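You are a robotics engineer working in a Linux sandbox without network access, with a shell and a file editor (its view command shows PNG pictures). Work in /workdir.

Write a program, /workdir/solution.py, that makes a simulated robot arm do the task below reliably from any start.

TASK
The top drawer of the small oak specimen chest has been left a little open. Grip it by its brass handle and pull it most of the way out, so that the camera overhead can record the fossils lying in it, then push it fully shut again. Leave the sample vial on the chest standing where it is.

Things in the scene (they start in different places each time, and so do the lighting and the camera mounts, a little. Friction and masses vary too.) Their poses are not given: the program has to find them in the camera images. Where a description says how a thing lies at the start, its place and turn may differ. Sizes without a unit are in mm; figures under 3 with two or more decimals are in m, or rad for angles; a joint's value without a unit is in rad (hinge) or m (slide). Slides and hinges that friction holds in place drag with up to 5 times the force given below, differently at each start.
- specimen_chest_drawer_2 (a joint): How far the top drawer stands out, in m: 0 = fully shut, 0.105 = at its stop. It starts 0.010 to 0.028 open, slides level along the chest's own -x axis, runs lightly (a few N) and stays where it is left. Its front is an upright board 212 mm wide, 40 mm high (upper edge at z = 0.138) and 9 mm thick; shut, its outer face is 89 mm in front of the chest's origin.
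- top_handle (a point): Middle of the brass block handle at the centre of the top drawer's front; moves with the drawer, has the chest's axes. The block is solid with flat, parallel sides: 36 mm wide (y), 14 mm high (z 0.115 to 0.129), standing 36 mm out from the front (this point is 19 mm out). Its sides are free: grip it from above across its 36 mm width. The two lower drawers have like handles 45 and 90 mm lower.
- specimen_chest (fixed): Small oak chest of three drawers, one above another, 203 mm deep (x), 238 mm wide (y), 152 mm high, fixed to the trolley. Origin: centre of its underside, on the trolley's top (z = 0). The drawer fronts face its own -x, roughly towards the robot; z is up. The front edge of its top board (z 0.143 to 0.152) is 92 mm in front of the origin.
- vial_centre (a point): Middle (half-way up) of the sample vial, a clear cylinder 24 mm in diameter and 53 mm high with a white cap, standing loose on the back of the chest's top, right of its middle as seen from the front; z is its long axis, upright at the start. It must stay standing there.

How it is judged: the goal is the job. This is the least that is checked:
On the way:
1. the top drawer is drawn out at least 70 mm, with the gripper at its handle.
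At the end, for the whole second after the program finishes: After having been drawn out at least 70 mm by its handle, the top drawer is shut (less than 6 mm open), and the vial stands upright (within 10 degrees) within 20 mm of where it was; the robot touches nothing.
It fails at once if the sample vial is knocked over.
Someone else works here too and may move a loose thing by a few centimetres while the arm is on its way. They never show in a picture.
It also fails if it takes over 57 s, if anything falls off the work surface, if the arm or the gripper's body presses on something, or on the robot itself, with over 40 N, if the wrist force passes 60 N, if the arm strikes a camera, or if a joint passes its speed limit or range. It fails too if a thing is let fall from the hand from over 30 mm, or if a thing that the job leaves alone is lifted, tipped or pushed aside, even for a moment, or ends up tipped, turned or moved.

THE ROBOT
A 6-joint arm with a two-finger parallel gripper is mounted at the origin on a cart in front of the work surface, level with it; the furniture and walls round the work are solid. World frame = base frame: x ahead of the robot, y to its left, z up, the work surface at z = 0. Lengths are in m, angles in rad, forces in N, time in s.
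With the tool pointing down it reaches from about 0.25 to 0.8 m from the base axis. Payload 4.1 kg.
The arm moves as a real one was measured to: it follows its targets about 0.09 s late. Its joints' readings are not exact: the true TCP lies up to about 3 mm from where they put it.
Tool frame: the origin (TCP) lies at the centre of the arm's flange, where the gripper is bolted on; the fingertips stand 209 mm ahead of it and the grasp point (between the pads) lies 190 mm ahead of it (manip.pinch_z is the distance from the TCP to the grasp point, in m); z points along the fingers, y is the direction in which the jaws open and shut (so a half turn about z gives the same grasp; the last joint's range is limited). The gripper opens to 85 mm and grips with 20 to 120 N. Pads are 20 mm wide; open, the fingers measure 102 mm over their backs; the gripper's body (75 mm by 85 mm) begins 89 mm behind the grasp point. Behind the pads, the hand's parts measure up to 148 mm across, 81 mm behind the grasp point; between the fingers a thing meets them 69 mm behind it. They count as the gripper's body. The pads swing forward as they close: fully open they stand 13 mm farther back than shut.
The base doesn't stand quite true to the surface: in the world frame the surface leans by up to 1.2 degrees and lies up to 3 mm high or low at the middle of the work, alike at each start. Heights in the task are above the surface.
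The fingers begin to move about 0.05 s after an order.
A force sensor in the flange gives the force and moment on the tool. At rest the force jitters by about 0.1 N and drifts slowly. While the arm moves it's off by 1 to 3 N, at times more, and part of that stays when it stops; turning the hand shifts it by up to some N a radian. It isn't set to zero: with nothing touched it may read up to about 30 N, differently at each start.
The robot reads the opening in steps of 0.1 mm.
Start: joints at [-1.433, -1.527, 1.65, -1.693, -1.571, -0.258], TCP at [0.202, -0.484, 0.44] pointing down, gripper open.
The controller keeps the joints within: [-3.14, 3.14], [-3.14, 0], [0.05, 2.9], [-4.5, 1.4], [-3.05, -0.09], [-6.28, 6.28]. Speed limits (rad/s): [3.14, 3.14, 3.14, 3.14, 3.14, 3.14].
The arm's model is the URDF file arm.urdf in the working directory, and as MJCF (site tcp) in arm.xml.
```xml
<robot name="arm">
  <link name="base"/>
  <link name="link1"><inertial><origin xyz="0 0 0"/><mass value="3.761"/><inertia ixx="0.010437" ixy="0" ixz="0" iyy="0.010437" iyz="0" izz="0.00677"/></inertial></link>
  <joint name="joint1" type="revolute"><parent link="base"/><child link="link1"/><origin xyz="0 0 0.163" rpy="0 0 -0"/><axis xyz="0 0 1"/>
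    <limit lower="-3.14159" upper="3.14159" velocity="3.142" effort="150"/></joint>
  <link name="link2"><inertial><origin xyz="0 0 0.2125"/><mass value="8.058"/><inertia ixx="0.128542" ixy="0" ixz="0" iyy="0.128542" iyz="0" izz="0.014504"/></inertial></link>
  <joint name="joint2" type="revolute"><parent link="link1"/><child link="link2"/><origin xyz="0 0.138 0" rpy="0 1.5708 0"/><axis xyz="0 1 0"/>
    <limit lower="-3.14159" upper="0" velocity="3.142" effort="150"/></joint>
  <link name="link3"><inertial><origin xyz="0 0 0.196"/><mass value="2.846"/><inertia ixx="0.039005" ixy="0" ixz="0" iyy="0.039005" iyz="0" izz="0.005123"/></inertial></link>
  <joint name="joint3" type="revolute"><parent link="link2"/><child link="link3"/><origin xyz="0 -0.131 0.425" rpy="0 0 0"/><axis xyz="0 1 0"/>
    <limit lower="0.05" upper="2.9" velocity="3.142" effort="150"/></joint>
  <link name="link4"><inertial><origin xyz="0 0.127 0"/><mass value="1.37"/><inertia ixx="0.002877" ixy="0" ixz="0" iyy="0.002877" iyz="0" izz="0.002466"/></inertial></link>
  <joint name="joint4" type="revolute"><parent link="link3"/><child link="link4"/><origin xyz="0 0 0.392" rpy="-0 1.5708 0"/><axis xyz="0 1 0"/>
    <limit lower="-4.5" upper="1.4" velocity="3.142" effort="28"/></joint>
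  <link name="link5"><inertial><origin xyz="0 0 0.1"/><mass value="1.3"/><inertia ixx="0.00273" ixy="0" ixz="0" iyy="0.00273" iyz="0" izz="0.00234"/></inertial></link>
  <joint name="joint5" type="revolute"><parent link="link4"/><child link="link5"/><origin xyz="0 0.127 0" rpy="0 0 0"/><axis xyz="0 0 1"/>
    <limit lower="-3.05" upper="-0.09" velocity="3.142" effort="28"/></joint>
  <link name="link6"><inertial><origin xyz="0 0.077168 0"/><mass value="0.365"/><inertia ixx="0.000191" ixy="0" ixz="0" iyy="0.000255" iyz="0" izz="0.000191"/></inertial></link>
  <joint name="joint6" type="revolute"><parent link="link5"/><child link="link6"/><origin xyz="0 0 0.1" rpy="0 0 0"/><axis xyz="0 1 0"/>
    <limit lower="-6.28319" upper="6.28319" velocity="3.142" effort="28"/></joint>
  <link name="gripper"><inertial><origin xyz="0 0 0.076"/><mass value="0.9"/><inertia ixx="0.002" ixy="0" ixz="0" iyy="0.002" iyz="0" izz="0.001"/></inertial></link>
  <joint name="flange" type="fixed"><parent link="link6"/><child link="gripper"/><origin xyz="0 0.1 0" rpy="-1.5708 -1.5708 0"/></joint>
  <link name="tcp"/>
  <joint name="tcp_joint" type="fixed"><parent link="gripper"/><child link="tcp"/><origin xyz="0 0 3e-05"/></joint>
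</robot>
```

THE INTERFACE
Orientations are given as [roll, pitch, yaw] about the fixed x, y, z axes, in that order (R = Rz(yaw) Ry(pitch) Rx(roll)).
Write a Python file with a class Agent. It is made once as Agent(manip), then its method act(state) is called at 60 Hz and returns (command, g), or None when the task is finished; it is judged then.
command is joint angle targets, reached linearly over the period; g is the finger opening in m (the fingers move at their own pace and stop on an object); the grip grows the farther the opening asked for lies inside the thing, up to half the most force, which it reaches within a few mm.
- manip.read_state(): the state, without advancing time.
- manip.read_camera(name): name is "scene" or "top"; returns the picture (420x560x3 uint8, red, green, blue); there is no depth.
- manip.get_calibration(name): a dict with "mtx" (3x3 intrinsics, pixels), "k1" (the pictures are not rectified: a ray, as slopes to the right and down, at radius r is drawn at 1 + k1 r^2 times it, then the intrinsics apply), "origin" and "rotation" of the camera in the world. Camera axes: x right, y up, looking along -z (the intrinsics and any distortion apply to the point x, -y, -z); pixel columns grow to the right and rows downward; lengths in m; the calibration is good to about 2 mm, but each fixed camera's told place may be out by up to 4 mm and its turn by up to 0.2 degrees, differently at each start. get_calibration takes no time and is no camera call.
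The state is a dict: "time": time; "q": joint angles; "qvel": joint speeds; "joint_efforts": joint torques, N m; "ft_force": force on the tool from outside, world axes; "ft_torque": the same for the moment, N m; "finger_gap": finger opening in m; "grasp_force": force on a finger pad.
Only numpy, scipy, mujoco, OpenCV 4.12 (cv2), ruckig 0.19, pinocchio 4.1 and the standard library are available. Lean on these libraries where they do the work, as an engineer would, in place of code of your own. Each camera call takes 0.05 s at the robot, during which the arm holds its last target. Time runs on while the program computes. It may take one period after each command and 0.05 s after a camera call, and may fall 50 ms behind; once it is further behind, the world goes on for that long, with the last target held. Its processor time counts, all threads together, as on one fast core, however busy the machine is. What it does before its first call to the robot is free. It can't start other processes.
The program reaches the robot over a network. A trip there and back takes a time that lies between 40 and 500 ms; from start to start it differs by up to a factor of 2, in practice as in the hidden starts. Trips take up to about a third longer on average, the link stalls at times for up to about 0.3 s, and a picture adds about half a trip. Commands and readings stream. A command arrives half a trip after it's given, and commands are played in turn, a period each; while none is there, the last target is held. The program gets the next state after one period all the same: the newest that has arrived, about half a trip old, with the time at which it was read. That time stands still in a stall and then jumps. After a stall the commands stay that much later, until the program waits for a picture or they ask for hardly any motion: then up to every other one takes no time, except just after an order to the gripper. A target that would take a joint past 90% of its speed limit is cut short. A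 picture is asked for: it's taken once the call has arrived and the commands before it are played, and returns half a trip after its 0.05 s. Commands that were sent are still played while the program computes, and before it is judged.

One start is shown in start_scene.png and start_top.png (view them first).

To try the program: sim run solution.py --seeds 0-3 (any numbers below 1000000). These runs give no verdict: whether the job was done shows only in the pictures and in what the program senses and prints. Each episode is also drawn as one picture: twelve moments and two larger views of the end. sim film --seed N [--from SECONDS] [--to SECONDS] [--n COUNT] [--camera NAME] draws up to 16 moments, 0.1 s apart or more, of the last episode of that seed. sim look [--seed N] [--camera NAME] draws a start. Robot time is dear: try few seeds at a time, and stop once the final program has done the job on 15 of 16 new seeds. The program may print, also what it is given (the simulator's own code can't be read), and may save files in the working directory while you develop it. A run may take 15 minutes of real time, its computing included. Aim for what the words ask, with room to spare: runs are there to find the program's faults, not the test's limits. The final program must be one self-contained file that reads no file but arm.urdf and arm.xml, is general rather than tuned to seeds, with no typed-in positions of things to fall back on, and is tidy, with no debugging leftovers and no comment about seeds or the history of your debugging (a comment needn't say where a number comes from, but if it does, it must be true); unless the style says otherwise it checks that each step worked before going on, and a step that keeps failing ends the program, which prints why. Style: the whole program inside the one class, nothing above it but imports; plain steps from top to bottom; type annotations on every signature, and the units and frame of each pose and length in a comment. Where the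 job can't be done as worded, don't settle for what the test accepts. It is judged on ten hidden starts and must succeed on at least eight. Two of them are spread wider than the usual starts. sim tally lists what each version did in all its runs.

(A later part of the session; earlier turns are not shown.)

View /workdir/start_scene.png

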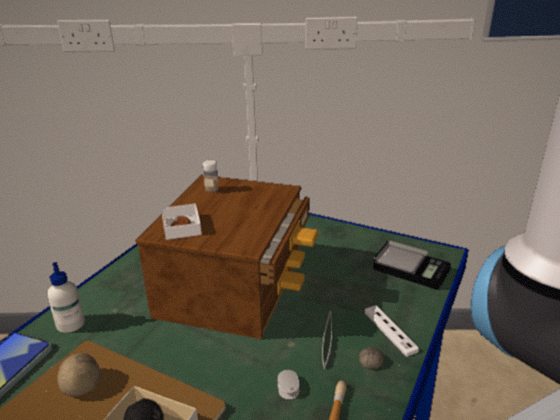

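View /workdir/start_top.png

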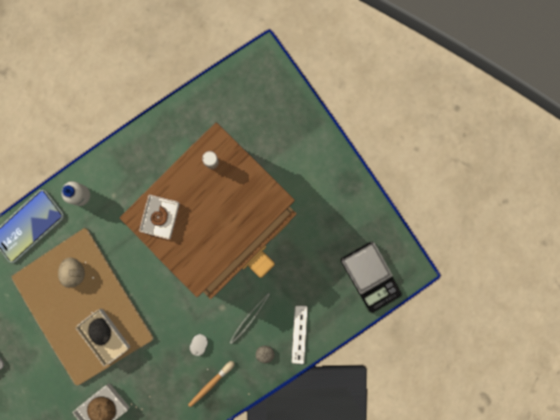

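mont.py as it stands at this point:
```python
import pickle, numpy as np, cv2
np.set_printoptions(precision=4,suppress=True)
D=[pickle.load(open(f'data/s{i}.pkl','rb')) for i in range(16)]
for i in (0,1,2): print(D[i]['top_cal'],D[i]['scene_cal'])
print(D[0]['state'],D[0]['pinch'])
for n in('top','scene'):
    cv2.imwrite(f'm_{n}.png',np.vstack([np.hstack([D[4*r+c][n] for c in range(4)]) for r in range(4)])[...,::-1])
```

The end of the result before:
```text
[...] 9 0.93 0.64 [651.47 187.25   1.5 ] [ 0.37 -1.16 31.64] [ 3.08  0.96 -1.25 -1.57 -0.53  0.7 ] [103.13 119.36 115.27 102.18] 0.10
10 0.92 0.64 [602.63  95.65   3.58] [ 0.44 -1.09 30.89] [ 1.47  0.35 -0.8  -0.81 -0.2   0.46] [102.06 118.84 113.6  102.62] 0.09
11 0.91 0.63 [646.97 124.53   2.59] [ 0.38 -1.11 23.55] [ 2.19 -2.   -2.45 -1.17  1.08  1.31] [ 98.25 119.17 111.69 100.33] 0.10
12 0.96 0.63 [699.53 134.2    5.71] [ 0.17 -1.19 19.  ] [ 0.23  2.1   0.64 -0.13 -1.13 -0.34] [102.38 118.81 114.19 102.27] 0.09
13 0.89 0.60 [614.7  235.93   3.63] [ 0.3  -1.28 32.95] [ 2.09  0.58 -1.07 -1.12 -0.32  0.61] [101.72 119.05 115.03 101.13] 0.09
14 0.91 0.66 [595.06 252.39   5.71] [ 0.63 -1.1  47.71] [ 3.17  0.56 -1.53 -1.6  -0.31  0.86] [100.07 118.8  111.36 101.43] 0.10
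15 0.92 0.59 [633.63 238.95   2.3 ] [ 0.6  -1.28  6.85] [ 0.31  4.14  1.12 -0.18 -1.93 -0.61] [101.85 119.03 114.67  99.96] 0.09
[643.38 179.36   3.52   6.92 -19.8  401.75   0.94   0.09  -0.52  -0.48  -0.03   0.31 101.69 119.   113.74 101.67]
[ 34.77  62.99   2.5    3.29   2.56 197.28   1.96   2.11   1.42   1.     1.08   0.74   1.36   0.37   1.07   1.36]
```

```bash
cd /workdir; cat > solution.py <<'E'
from typing import Any, Callable, Generator, Iterator, Optional

import cv2
import numpy as np
import pinocchio as pin
from ruckig import InputParameter, Ruckig, Trajectory
from scipy.ndimage import map_coordinates
from scipy.optimize import least_squares
from scipy.spatial.transform import Rotation


class Agent:
    """Pulls the chest's top drawer out, shows it to the overhead camera and shuts it again.

    Units are m, rad, s and N unless a comment says otherwise. Frames:
    world: the robot's base; x ahead, y to the left, z up.
    chest: the centre of its underside; the drawers open along -x, z is up.
    tool:  the flange; z along the fingers, y across the jaws.
    """

    Command = tuple[np.ndarray, float]  # joint targets (rad), finger opening (m)
    Steps = Generator[Command, None, Any]  # yields one command per period

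    class StepFailed(Exception):
        """A step's check did not pass; the message says why."""

    PERIOD = 1 / 60  # s
    CAMERAS = ("top", "scene")
    TRIES = 3

    # The chest: m, chest frame.
    LID_FRONT, BACK = -0.092, 0.1015  # x
    LID_SIDE, WALL_SIDE = 0.119, 0.114  # |y| of the top board's edge and of the wall under it
    LID_TOP = 0.152  # z
    DRAWER_FACE = -0.089  # x, when shut
    HANDLE_SIZE = 0.036  # along both x and y
    HANDLE_TOP = 0.129  # z

    # The drawer's openings: m along the chest's -x.
    PULL_TO = 0.092
    OPEN_ENOUGH = 0.080
    SHUT_ENOUGH = 0.003

    # The grasp point: m, chest frame.
    GRIP_OUT = 0.025  # in front of the drawer's face, which keeps the fingers off the top board
    GRIP_Z = 0.127
    HOVER_Z = 0.200
    JAWS_OPEN = 0.070  # m, finger opening

    def __init__(self, manip: Any) -> None:
        self.manip = manip
        self.model = pin.buildModelFromUrdf("arm.urdf")
        self.data = self.model.createData()
        self.tcp = self.model.getFrameId("tcp")
        self.calibration = {name: manip.get_calibration(name) for name in self.CAMERAS}
        self.camera_error = {name: np.zeros(3) for name in self.CAMERAS}  # m, world
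        self.chest = pin.SE3.Identity()  # the chest's pose: m, world
        self.opening = 0.0  # m along the chest's -x, as last seen
        self.state = manip.read_state()
        self.q = np.array(self.state["q"])  # joint targets, rad
        self.jaws = self.JAWS_OPEN  # finger opening asked for, m
        self.point = np.zeros(3)  # the grasp point's target: m, chest frame
        self.force_zero = np.zeros(3)  # the sensor's reading with nothing touched: N, world
        self.steps = self.run()

    def act(self, state: dict) -> Optional[Command]:
        self.fresh = state["time"] > self.state["time"]
        self.state = state
        return next(self.steps, None)

    def run(self) -> Steps:
        self.find_chest()
        self.measure_opening()
        yield from self.experiment()

    # ---- Seeing ----

    def find_chest(self) -> None:
        """Sets the chest's pose from one picture of each camera."""
        pictures = {name: self.manip.read_camera(name).astype(np.float32) for name in self.CAMERAS}
        self.fit_edges(pictures, *self.find_lid(pictures["top"]))

    def find_lid(self, picture: np.ndarray) -> tuple[float, float, float]:
        """Rough x, y (m) and yaw (rad) of the chest in the world: an oak patch of its size."""
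        cell, band = 0.004, 0.020  # m
        xs, ys = np.arange(0.1, 1.1, cell), np.arange(-0.6, 0.7, cell)  # m, world
        plane = np.stack(np.meshgrid(xs, ys, self.LID_TOP, indexing="ij"), -1)[:, :, 0]
        plan = cv2.remap(picture, self.project("top", plane).astype(np.float32), None, cv2.INTER_LINEAR)
        oak = (plan[..., 0] > 1.25 * plan[..., 1] + 2).astype(np.float32)

        dx, dy = np.mgrid[-46:47, -46:47] * cell  # m, world axes
        matches = []
        for yaw in np.radians(np.arange(-90, 91, 3)):
            x, y = dx * np.cos(yaw) + dy * np.sin(yaw), dy * np.cos(yaw) - dx * np.sin(yaw)
            beyond = np.max([self.LID_FRONT - x, x - self.BACK, abs(y) - self.LID_SIDE], axis=0)
            inner = (-band < beyond) & (beyond < 0)
            outer = (0 < beyond) & (beyond < band) & (x > self.LID_FRONT)  # the drawer is oak too
            score = cv2.filter2D(oak, -1, inner / inner.sum() - outer / outer.sum())
            i, j = np.unravel_index(score.argmax(), score.shape)
            matches.append((score[i, j], xs[i], ys[j], yaw))
        score, x, y, yaw = max(matches)
        self.dbg_score = score
        if score < 0.7:
            raise self.StepFailed(f"no chest in the overhead picture (best match {score:.2f})")
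        return x, y, yaw

    def fit_edges(self, pictures: dict[str, np.ndarray], x: float, y: float, yaw: float) -> None:
        """Fits the chest's full pose to its edges, starting from x, y (m) and yaw (rad), world."""
        # Points along the edges (m, chest frame), which run clockwise round the faces they bound.
        lid = [(self.LID_FRONT, self.LID_SIDE, self.LID_TOP), (self.BACK, self.LID_SIDE, self.LID_TOP),
               (self.BACK, -self.LID_SIDE, self.LID_TOP), (self.LID_FRONT, -self.LID_SIDE, self.LID_TOP)]
        wall = [(self.DRAWER_FACE, self.WALL_SIDE, 0), (self.BACK, self.WALL_SIDE, 0),
                (self.BACK, self.WALL_SIDE, self.LID_TOP)]
        outlines = {"top": [lid], "scene": [lid + lid[:1], wall]}
        edges = {name: np.array([np.linspace(a, b, 40)[3:-3] for line in lines for a, b in zip(line, line[1:])])
                 for name, lines in outlines.items()}
        redness = {name: cv2.GaussianBlur(p[..., 0] - p[..., 1], (0, 0), 0.8) for name, p in pictures.items()}

        def misfit(guess: np.ndarray, found: dict) -> np.ndarray:
            """Adopts the guess; returns the edges' misses (pixels), then the priors' terms."""
            lean = pin.exp3(np.array([guess[3], guess[4], 0]))
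            self.chest = pin.SE3(lean @ pin.rpy.rpyToMatrix(0, 0, guess[5]), guess[:3])
            self.camera_error = {"top": guess[6:9], "scene": guess[9:12]}
            misses = [(((self.see(name, edges[name]) - pixels) * normals).sum(-1) * weights).ravel()
                      for name, (pixels, normals, weights) in found.items()]
            return np.concatenate(misses + [guess[6:9] / 0.016, guess[9:12] / 0.012, guess[2:3] / 0.020])

        # Position (m), lean about x and y, yaw (rad), then each camera's error (m); all world.
        guess = np.concatenate([[x, y, 0, 0, 0, yaw], np.zeros(6)])
        misfit(guess, {})
        for reach in (10, 4, 2.5):  # pixels
            found = {name: self.snap_to_edges(redness[name], self.see(name, edges[name]), reach) for name in edges}
            guess = least_squares(misfit, guess, args=(found,), loss="cauchy", f_scale=0.5, x_scale=0.01, ftol=1e-4).x
            misses = misfit(guess, found)
        share = np.mean(abs(misses) < 0.7)
        self.dbg_share = share
        if share < 0.7 or np.hypot(guess[3], guess[4]) > 0.05 or abs(guess[6:]).max() > 0.015:
            raise self.StepFailed(f"the cameras disagree about the chest ({share:.0%} of its edges fit)")

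    @staticmethod
    def snap_to_edges(image: np.ndarray, lines: np.ndarray, reach: float) -> tuple[np.ndarray, ...]:
        """Moves the lines' points (pixels) to the image's steepest outward fall within reach.

        Returns the moved points, their unit normals and a weight (0 to 1) for each.
        """
        normals = np.gradient(lines, axis=1)[..., ::-1] * (1, -1)
        normals /= np.linalg.norm(normals, axis=-1, keepdims=True)
        offsets = np.arange(-reach - 0.7, reach + 0.75, 0.1)
        samples = lines[:, :, None] + normals[:, :, None] * offsets[:, None]
        values = map_coordinates(image, [samples[..., 1], samples[..., 0]])
        fall = values[..., :-14] - values[..., 14:]
        moved = lines + normals * offsets[7:-7][fall.argmax(-1), None]
        return moved, normals, np.clip(fall.max(-1) / 15, 0, 1)

    def measure_opening(self) -> None:
        """Takes an overhead picture and sets the drawer's opening from where its handle ends."""
        picture = self.manip.read_camera("top").astype(np.float32)
        yellowness = picture[..., :2].mean(-1) - picture[..., 2]
        openings = np.arange(-0.008, 0.115, 0.0002)  # m along the chest's -x

        def patch(xs: np.ndarray, ys: np.ndarray) -> np.ndarray:
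            """Mean yellowness, for each opening, of a grid about the handle's end (m, chest axes)."""
            grid = np.stack(np.meshgrid(xs, ys, self.HANDLE_TOP), -1).reshape(-1, 3)
            ends = np.outer(self.DRAWER_FACE - self.HANDLE_SIZE - openings, (1, 0, 0))
            pixels = self.see("top", ends[:, None] + grid)
            return map_coordinates(yellowness, [pixels[..., 1], pixels[..., 0]]).mean(-1)

        along, across = np.linspace(0.002, 0.026, 7), np.linspace(-0.013, 0.013, 9)
        around = np.max([patch(along, np.array([-0.028, 0.028])), patch(-along[:3], across)], axis=0)
        contrast = patch(along, across) - around
        self.dbg_contrast = contrast.max()
        if contrast.max() < 15:
            raise self.StepFailed("the brass handle does not show in the overhead picture")
        near = abs(openings - openings[contrast.argmax()]) < 0.008
        edge = patch(np.array([0.0012]), across) - patch(np.array([-0.0012]), across)
        self.opening = float(openings[near][edge[near].argmax()])

    def see(self, camera: str, points: np.ndarray) -> np.ndarray:
        """Pixels (column, row) of points given in m, chest frame."""
        return self.project(camera, points @ self.chest.rotation.T + self.chest.translation + self.camera_error[camera])

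    def project(self, camera: str, points: np.ndarray) -> np.ndarray:
        """Pixels (column, row) of points given in m, world."""
        calibration = self.calibration[camera]
        local = (points - calibration["origin"]) @ Rotation.from_euler("xyz", calibration["rotation"]).as_matrix()
        slopes = local[..., :2] * (1, -1) / -local[..., 2:]
        slopes *= 1 + calibration["k1"] * (slopes**2).sum(-1, keepdims=True)
        return slopes * np.diag(calibration["mtx"])[:2] + calibration["mtx"][:2, 2]

    # ---- Moving ----

    def solve_joints(self, point: np.ndarray) -> np.ndarray:
        """Joint angles (rad) for the grasp point at point (m, chest frame), jaws across the handle."""
        flange = point + (0, 0, self.manip.pinch_z)
        goal = self.chest * pin.SE3(np.diag([-1.0, 1.0, -1.0]), flange)
        q = self.q.copy()
        for _ in range(100):
            jacobian = pin.computeFrameJacobian(self.model, self.data, q, self.tcp)
            error = pin.log6(self.tool_pose(q).actInv(goal)).vector
            if np.linalg.norm(error) < 1e-6:
                if np.all((q > self.model.lowerPositionLimit + 0.05) & (q < self.model.upperPositionLimit - 0.05)):
                    return q
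                break
            step = np.linalg.lstsq(jacobian, error, rcond=1e-4)[0]
            q += step * min(1, 0.2 / abs(step).max())
        raise self.StepFailed("the handle is out of the arm's reach")

    def tool_pose(self, q: np.ndarray) -> pin.SE3:
        """The tool's pose (m, world) at joint angles q (rad)."""
        pin.framesForwardKinematics(self.model, self.data, q)
        return self.data.oMf[self.tcp]

    def measured_point(self) -> np.ndarray:
        """Where the joint readings put the grasp point: m, chest frame."""
        return self.chest.actInv(self.tool_pose(self.state["q"]).act(np.array([0, 0, self.manip.pinch_z])))

    def force(self) -> np.ndarray:
        """The force on the tool from outside: N, chest axes."""
        return self.chest.rotation.T @ (self.state["ft_force"] - self.force_zero)

    def profile(self, length: float, speed: float, acceleration: float) -> Iterator[float]:
        """The share (0 to 1) of a smooth move done after each period; in m or in rad, and s."""
        length = max(length, 1e-6)
        move, trajectory = InputParameter(1), Trajectory(1)
        move.current_position, move.target_position = [0.0], [length]
        move.max_velocity, move.max_acceleration, move.max_jerk = [speed], [acceleration], [8 * acceleration]
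        Ruckig(1).calculate(move, trajectory)
        for time in np.arange(0, trajectory.duration, self.PERIOD) + self.PERIOD:
            yield trajectory.at_time(min(time, trajectory.duration))[0][0] / length

    def move_joints(self, goal: np.ndarray) -> Steps:
        start = self.q
        for share in self.profile(abs(goal - start).max(), 1.2, 2.5):
            self.q = start + share * (goal - start)
            yield self.q, self.jaws

    def move_line(self, goal, speed):
        start = self.point.copy()
        for share in self.profile(np.linalg.norm(goal - start), speed, 0.4):
            self.point = start + share * (goal - start)
            self.q = self.solve_joints(self.point)
            yield self.q, self.jaws

    def hold(self, t):
        for _ in range(round(t*60)):
            yield self.q, self.jaws
E
cat > off.py <<'E'
import pickle,numpy as np,cv2,time,sys,pinocchio as pin
from solution import Agent
np.set_printoptions(precision=2,suppress=True,linewidth=200)
class M:
    pinch_z=.1897
    def __init__(s,d): s.d=d
    def get_calibration(s,n): return s.d[n+'_cal']
    def read_camera(s,n): return s.d[n]
    def read_state(s): return s.d['state']
T=[]
for i in range(16):
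    d=pickle.load(open(f'data/s{i}.pkl','rb')); a=Agent(M(d)); t=time.process_time()
    a.find_chest(); a.measure_opening()
    print(i,'%.2fs'%(time.process_time()-t),a.chest.translation*1e3,np.degrees(pin.rpy.matrixToRpy(a.chest.rotation)),'open %.1f'%(a.opening*1e3),np.array([a.dbg_score,a.dbg_share,a.dbg_contrast]),a.solve_joints(np.array([-.2,0,.127])))
    row=[]
    for n in('top','scene'):
        x0=-.089-a.opening
        B=np.array([[x,y,z] for x in(x0,x0-.036) for y in(-.018,.018) for z in(.115,.129)]); uv=a.see(n,B); c=uv.mean(0).astype(int)-25
        im=cv2.resize(d[n][c[1]:c[1]+50,c[0]:c[0]+50],None,fx=5,fy=5,interpolation=cv2.INTER_CUBIC); p=np.round((uv-c+.5)*5-.5).astype(int)
        for j in range(8):
            for b in(1,2,4):
                if not j&b: cv2.line(im,tuple(map(int,p[j])),tuple(map(int,p[j|b])),(0,0,255),1)
        row.append(im)
    T.append(np.hstack(row))
cv2.imwrite('o.png',np.vstack([np.hstack(T[4*r:4*r+4]) for r in range(4)])[...,::-1])
E
python off.py; python -c "import matplotlib; print('mpl')"
```

View /workdir/o.png

```text
0 0.26s [691.88 133.49   2.42] [-0.2  -1.2  35.12] open 24.8 [ 0.89  1.   90.58] [-0.23 -1.45  1.9  -2.04 -1.56  2.3 ]
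1 0.25s [664.53 184.61   1.76] [ 0.4  -1.22 13.4 ] open 15.0 [ 0.92  0.99 71.88] [-0.   -1.54  2.01 -2.05 -1.56  2.91]
2 0.26s [595.57 268.59   0.88] [-0.12 -1.25 25.15] open 20.0 [ 0.91  1.   89.35] [ 0.11 -1.63  2.1  -2.06 -1.57  2.81]
3 0.26s [597.26  57.02   2.06] [-0.41 -1.3  25.3 ] open 11.6 [ 0.92  1.   85.08] [-0.41 -1.73  2.18 -2.04 -1.56  2.29]
4 0.27s [683.71 185.88   2.02] [-0.04 -1.17 16.33] open 21.2 [ 0.91  1.   79.98] [-0.01 -1.5   1.96 -2.05 -1.57  2.84]
5 0.27s [661.61 149.65   3.14] [ 0.14 -1.31  7.16] open 10.4 [ 0.92  0.97 72.86] [-0.03 -1.57  2.03 -2.06 -1.57  2.99]
6 0.25s [679.7  124.61   4.92] [ 0.05 -1.2  14.62] open 27.6 [ 0.92  1.   65.16] [-0.13 -1.54  2.   -2.05 -1.56  2.75]
7 0.25s [664.69 228.98   2.38] [ 0.4  -1.26  7.65] open 15.4 [ 0.91  0.99 74.79] [ 0.14 -1.5   1.96 -2.05 -1.56  3.14]
8 0.26s [618.92 266.63   4.63] [-0.47 -1.29 31.07] open 25.0 [ 0.92  0.99 74.33] [ 0.06 -1.58  2.04 -2.05 -1.57  2.66]
9 0.26s [649.42 188.94   3.49] [-0.24 -1.29 31.68] open 22.4 [ 0.9   1.   82.02] [-0.12 -1.55  2.02 -2.05 -1.56  2.47]
10 0.25s [603.85  95.97   2.26] [-0.16 -1.32 30.91] open 19.4 [ 0.92  0.98 90.5 ] [-0.35 -1.69  2.14 -2.04 -1.55  2.26]
11 0.26s [649.26 120.73   0.55] [-0.37 -0.94 23.44] open 12.2 [ 0.93  0.99 78.83] [-0.21 -1.59  2.06 -2.05 -1.57  2.53]
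12 0.26s [700.02 134.86   4.39] [-0.14 -1.29 19.05] open 16.0 [ 0.93  0.99 82.09] [-0.13 -1.49  1.94 -2.05 -1.56  2.68]
13 0.26s [612.68 236.64   3.81] [-0.34 -1.14 32.96] open 11.0 [ 0.9   1.   89.88] [-0.02 -1.61  2.07 -2.05 -1.56  2.55]
14 0.26s [599.26 250.38   2.26] [-0.6  -1.34 47.66] open 22.2 [ 0.94  1.   90.82] [-0.08 -1.58  2.05 -2.06 -1.56  2.23]
15 0.27s [632.63 239.67   2.39] [ 0.55 -1.32  6.83] open 19.8 [ 0.9   0.98 70.26] [ 0.17 -1.56  2.02 -2.06 -1.56  3.2 ]
Traceback (most recent call last):
  File "<string>", line 1, in <module>
    import matplotlib; print('mpl')
    ^^^^^^^^^^^^^^^^^
ModuleNotFoundError: No module named 'matplotlib'
```

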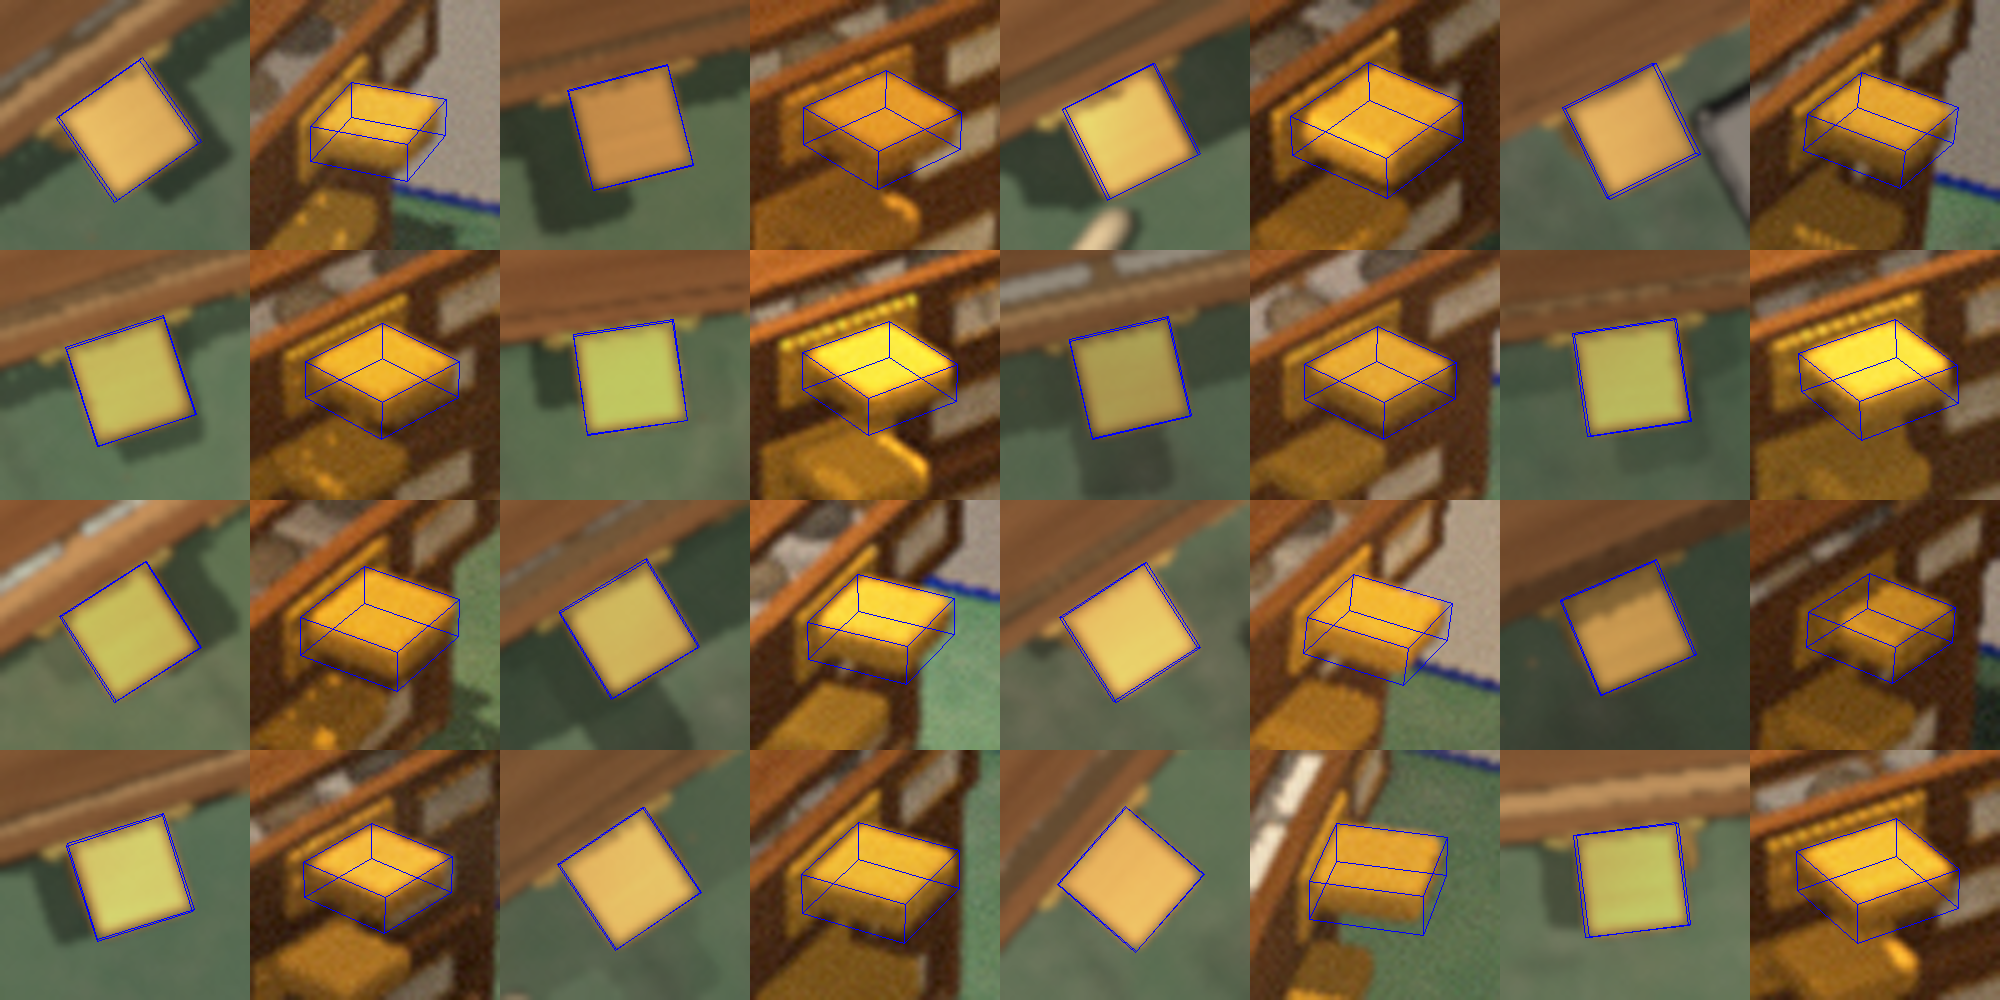

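```bash
cd /workdir; sed -i 's/np.diag(\[-1.0, 1.0, -1.0\])/np.diag([1.0, -1.0, -1.0])/' solution.py
cp solution.py exp.py; cat >> exp.py <<'E'

    def show(self, tag):
        np.set_printoptions(precision=2,suppress=True,linewidth=200)
        s=self.state
        print(tag,'t%.2f'%s['time'],'cmd',self.point*1e3,'err',(self.measured_point()-self.point)*1e3,'F',self.force(),'jaw %.1f gap %.1f gf %.1f'%(self.jaws*1e3,s['finger_gap']*1e3,s['grasp_force']))
    def experiment(self):
        x=self.DRAWER_FACE-self.opening-self.GRIP_OUT; print(self.opening)
        self.point=np.array([x,0,self.HOVER_Z])
        yield from self.move_joints(self.solve_joints(self.point))
        yield from self.hold(.8); self.force_zero=self.state['ft_force'].copy(); self.show('hover')
        yield from self.move_line(np.array([x,0,self.GRIP_Z]),.06)
        for i in range(8):
            self.show('down'); yield from self.hold(.1)
        self.force_zero=self.state['ft_force'].copy()
        self.jaws=.052; yield from self.hold(.6)
        for i in range(26):
            fy=self.force()[1]
            if abs(fy)>5: yield from self.move_line(self.point+[0,np.sign(fy)*.0007,0],.01)
            elif self.jaws>.033: self.jaws-=.0015
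            else: break
            yield from self.hold(.55); self.show('close')
        for ax in (1,2):
            for s in (1,-1,-1,1):
                yield from self.move_line(self.point+np.eye(3)[ax]*s*.0005,.01); yield from self.hold(.6); self.show('wig%d'%ax)
        for k,c in enumerate(self.move_line(self.point+[self.opening-.09,0,0],.025)):
            yield c
            if k%20==0: self.show('pull')
        yield from self.hold(.7); self.show('out')
        cv2.imwrite('held.png',self.manip.read_camera('top')[...,::-1])
        for k,c in enumerate(self.move_line(self.point+[.087,0,0],.025)):
            yield c
            if k%20==0: self.show('push')
        for i in range(12):
            yield from self.hold(.6); self.show('seat')
            if self.force()[0]<-25: break
            yield from self.move_line(self.point+[.0007,0,0],.01)
        self.jaws=.07; yield from self.hold(1); self.show('rel')
        yield from self.move_line(self.point+[-.005,0,.08],.1)
        yield from self.move_joints(self.q-[.8,0,0,0,0,0]); yield from self.hold(.3)
        self.measure_opening(); print(self.opening)
E
sim run exp.py --seeds 0; ls pics
```

```text
seed 0: ran (41.28 s, 0.22 s of it while the program computed)
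  peaks (forces smoothed over 0.04 s; joint_speed as a share of its limit): {'wrist_N': 39.02, 'joint_speed': 0.38}
  printed:
    0.02459999999999994
    hover t3.86 cmd [-138.6    0.   200. ] err [-0.    0.02 -0.01] F [0. 0. 0.] jaw 70.0 gap 69.9 gf 0.0
    down t5.41 cmd [-138.6    0.   127. ] err [ 0.01 -0.03 14.46] F [ 0.51 -0.05 -0.21] jaw 70.0 gap 69.9 gf 0.0
    down t5.49 cmd [-138.6    0.   127. ] err [-0.    0.02  9.39] F [ 0.32 -0.85  0.23] jaw 70.0 gap 69.9 gf 0.0
    down t5.61 cmd [-138.6    0.   127. ] err [-0.03  0.05  3.08] F [ 0.53  0.   -0.13] jaw 70.0 gap 69.9 gf 0.0
    down t5.71 cmd [-138.6    0.   127. ] err [-0.06  0.07  0.39] F [ 0.38 -1.02 -0.33] jaw 70.0 gap 69.9 gf 0.0
    down t5.79 cmd [-138.6    0.   127. ] err [-0.03  0.04 -0.01] F [ 0.47 -0.87  0.11] jaw 70.0 gap 69.9 gf 0.0
    down t5.90 cmd [-138.6    0.   127. ] err [-0.01  0.   -0.04] F [ 0.54 -0.6   0.01] jaw 70.0 gap 69.9 gf 0.0
    down t6.00 cmd [-138.6    0.   127. ] err [ 0. -0. -0.] F [ 0.74 -0.75  0.  ] jaw 70.0 gap 69.9 gf 0.0
    down t6.07 cmd [-138.6    0.   127. ] err [-0. -0. -0.] F [ 0.59 -0.64  0.09] jaw 70.0 gap 69.9 gf 0.0
    close t7.33 cmd [-138.6    0.   127. ] err [-0.01 -0.02  0.03] F [-0.05  0.17 -0.21] jaw 50.5 gap 50.5 gf 0.0
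    close t7.91 cmd [-138.6    0.   127. ] err [ 0.01 -0.01  0.02] F [-0.07 -0.02 -0.18] jaw 49.0 gap 49.0 gf 0.0
    close t8.43 cmd [-138.6    0.   127. ] err [0.01 0.02 0.  ] F [-0.06 -0.04 -0.05] jaw 47.5 gap 47.5 gf 0.0
    close t8.98 cmd [-138.6    0.   127. ] err [ 0.02 -0.01 -0.02] F [-0.08  0.03  0.06] jaw 46.0 gap 46.0 gf 0.0
    close t9.53 cmd [-138.6    0.   127. ] err [ 0.01 -0.    0.01] F [ 0.05 -0.16 -0.23] jaw 44.5 gap 44.5 gf 0.0
    close t10.10 cmd [-138.6    0.   127. ] err [-0.01 -0.02 -0.01] F [-0.15 -0.08  0.06] jaw 43.0 gap 43.1 gf 0.0
    close t10.58 cmd [-138.6    0.   127. ] err [-0.   -0.01 -0.  ] F [-0.01 -0.07 -0.11] jaw 41.5 gap 41.5 gf 0.0
    close t11.19 cmd [-138.6    0.   127. ] err [ 0.   -0.    0.02] F [-0.05  0.06  0.05] jaw 40.0 gap 40.0 gf 0.0
    close t11.76 cmd [-138.6    0.   127. ] err [-0.    0.02  0.  ] F [-0.04  0.1  -0.01] jaw 38.5 gap 38.5 gf 0.0
    close t12.30 cmd [-138.6    0.   127. ] err [0.02 0.26 0.02] F [-0.78  2.65  1.64] jaw 37.0 gap 37.1 gf 1.3
    close t12.85 cmd [-138.6    0.   127. ] err [0.19 0.57 0.18] F [-0.72  5.97  4.82] jaw 35.5 gap 35.7 gf 9.4
    close t13.60 cmd [-138.6    0.7  127. ] err [0.16 0.05 0.15] F [0.53 1.   2.07] jaw 35.5 gap 35.7 gf 9.1
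    close t14.14 cmd [-138.6    0.7  127. ] err [0.19 0.05 0.34] F [-0.34  1.92  4.57] jaw 34.0 gap 34.6 gf 29.3
    close t14.71 cmd [-138.6    0.7  127. ] err [0.28 0.04 0.5 ] F [-0.75  2.64  7.3 ] jaw 32.5 gap 33.6 gf 50.3
    wig1 t15.45 cmd [-138.6    1.2  127. ] err [ 0.31 -0.32  0.58] F [ 0.36 -1.09  5.31] jaw 32.5 gap 33.6 gf 50.1
    wig1 t16.27 cmd [-138.6    0.7  127. ] err [0.23 0.01 0.47] F [-1.16  2.46  7.41] jaw 32.5 gap 33.6 gf 50.3
    wig1 t17.02 cmd [-138.6    0.2  127. ] err [0.3  0.38 0.5 ] F [-1.51  5.94  8.74] jaw 32.5 gap 33.6 gf 50.5
    wig1 t17.84 cmd [-138.6    0.7  127. ] err [0.35 0.08 0.51] F [-0.15  2.57  6.48] jaw 32.5 gap 33.6 gf 50.3
    wig2 t18.62 cmd [-138.6    0.7  127.5] err [0.14 0.05 0.11] F [-0.03  0.73  1.24] jaw 32.5 gap 33.6 gf 50.0
    wig2 t19.37 cmd [-138.6    0.7  127. ] err [0.25 0.04 0.52] F [-1.68  2.42  7.35] jaw 32.5 gap 33.6 gf 50.6
    wig2 t20.19 cmd [-138.6    0.7  126.5] err [0.5  0.06 0.92] F [-1.38  3.74 12.59] jaw 32.5 gap 33.6 gf 51.1
    wig2 t20.97 cmd [-138.6    0.7  127. ] err [0.37 0.05 0.53] F [0.48 2.09 6.22] jaw 32.5 gap 33.6 gf 50.5
    pull t20.98 cmd [-138.6    0.7  127. ] err [0.39 0.05 0.55] F [0.38 2.03 6.47] jaw 32.5 gap 33.6 gf 50.5
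    pull t21.30 cmd [-145.14    0.7   127.  ] err [6.9  0.01 0.55] F [0.68 2.25 6.24] jaw 32.5 gap 33.6 gf 50.5
    pull t21.61 cmd [-153.47    0.7   127.  ] err [10.44 -0.01  0.53] F [1.12 1.72 5.76] jaw 32.5 gap 33.6 gf 50.5
    pull t21.98 cmd [-161.81    0.7   127.  ] err [ 9.41 -0.01  0.53] F [0.77 2.03 6.57] jaw 32.5 gap 33.6 gf 50.5
    pull t22.15 cmd [-170.14    0.7   127.  ] err [13.55 -0.03  0.5 ] F [1.06 1.89 6.12] jaw 32.5 gap 33.6 gf 50.5
    pull t22.66 cmd [-178.47    0.7   127.  ] err [13.14 -0.01  0.48] F [0.88 1.67 6.63] jaw 32.5 gap 33.6 gf 50.5
    pull t22.99 cmd [-186.81    0.7   127.  ] err [13.15 -0.06  0.53] F [0.8  1.69 6.85] jaw 32.5 gap 33.6 gf 50.5
    pull t23.32 cmd [-195.14    0.7   127.  ] err [13.16 -0.05  0.51] F [1.16 2.02 6.56] jaw 32.5 gap 33.6 gf 50.5
    pull t23.64 cmd [-203.31    0.7   127.  ] err [13.42 -0.05  0.52] F [0.54 1.51 6.71] jaw 32.5 gap 33.6 gf 50.5
    out t24.48 cmd [-204.     0.7  127. ] err [ 0.35 -0.09  0.51] F [1.1  1.39 7.09] jaw 32.5 gap 33.6 gf 50.5
    push t24.91 cmd [-204.     0.7  127. ] err [ 0.33 -0.06  0.48] F [1.03 1.44 7.19] jaw 32.5 gap 33.6 gf 50.5
    push t25.31 cmd [-197.46    0.7   127.  ] err [-6.13 -0.05  0.53] F [0.48 1.55 7.83] jaw 32.5 gap 33.6 gf 50.5
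    push t25.57 cmd [-189.13    0.7   127.  ] err [-9.83 -0.06  0.55] F [-1.22  2.28  8.25] jaw 32.5 gap 33.6 gf 50.6
    push t25.95 cmd [-180.79    0.7   127.  ] err [-9.24  0.01  0.48] F [-1.19  2.46  8.7 ] jaw 32.5 gap 33.6 gf 50.6
    push t26.32 cmd [-172.46    0.7   127.  ] err [-12.15   0.     0.5 ] F [-1.74  2.57  7.7 ] jaw 32.5 gap 33.6 gf 50.6
    push t26.65 cmd [-164.13    0.7   127.  ] err [-12.14   0.     0.49] F [-1.59  2.72  7.59] jaw 32.5 gap 33.6 gf 50.6
    push t26.92 cmd [-155.79    0.7   127.  ] err [-13.82   0.03   0.47] F [-1.53  2.65  7.47] jaw 32.5 gap 33.6 gf 50.6
    push t27.30 cmd [-147.46    0.7   127.  ] err [-12.71   0.05   0.51] F [-0.89  2.29  6.92] jaw 32.5 gap 33.6 gf 50.6
    push t27.63 cmd [-139.13    0.7   127.  ] err [-12.98   0.03   0.5 ] F [-1.37  3.25  7.57] jaw 32.5 gap 33.6 gf 50.6
    push t27.94 cmd [-130.79    0.7   127.  ] err [-13.61   0.03   0.5 ] F [-1.91  2.79  7.47] jaw 32.5 gap 33.6 gf 50.6
    push t28.30 cmd [-122.46    0.7   127.  ] err [-12.99   0.04   0.5 ] F [-1.18  3.04  7.42] jaw 32.5 gap 33.6 gf 50.6
    seat t29.23 cmd [-117.     0.7  127. ] err [ 0.24 -0.    0.55] F [-1.46  2.25  7.27] jaw 32.5 gap 33.6 gf 50.5
    seat t30.02 cmd [-116.3    0.7  127. ] err [0.24 0.03 0.54] F [-1.19  2.37  6.93] jaw 32.5 gap 33.6 gf 50.5
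    seat t30.83 cmd [-115.6    0.7  127. ] err [0.21 0.06 0.49] F [-1.05  2.4   7.26] jaw 32.5 gap 33.6 gf 50.5
    seat t31.62 cmd [-114.9    0.7  127. ] err [0.27 0.07 0.54] F [-1.09  2.41  7.17] jaw 32.5 gap 33.6 gf 50.5
    seat t32.42 cmd [-114.2    0.7  127. ] err [0.2  0.04 0.52] F [-1.08  2.58  7.5 ] jaw 32.5 gap 33.6 gf 50.6
    seat t33.21 cmd [-113.5    0.7  127. ] err [-0.3   0.02  0.57] F [-8.58  4.44 11.57] jaw 32.5 gap 33.6 gf 51.0
    seat t34.03 cmd [-112.8    0.7  127. ] err [-0.87 -0.01  0.52] F [-16.06   6.1   15.47] jaw 32.5 gap 33.6 gf 51.4
    seat t34.78 cmd [-112.1    0.7  127. ] err [-1.42 -0.01  0.45] F [-23.11   7.29  19.64] jaw 32.5 gap 33.6 gf 51.8
    seat t35.58 cmd [-111.4    0.7  127. ] err [-1.94 -0.03  0.5 ] F [-30.58   8.99  23.62] jaw 32.5 gap 33.6 gf 52.2
    rel t36.60 cmd [-111.4    0.7  127. ] err [-0.02  0.04 -0.03] F [0.07 0.01 0.41] jaw 70.0 gap 69.9 gf 0.0
    0.00039999999999998544
seed 0 drawn, picture: /workdir/pics/film_17_0.png
1 run
film_17_0.png
```

View /workdir/pics/film_17_0.png

View /workdir/held.png

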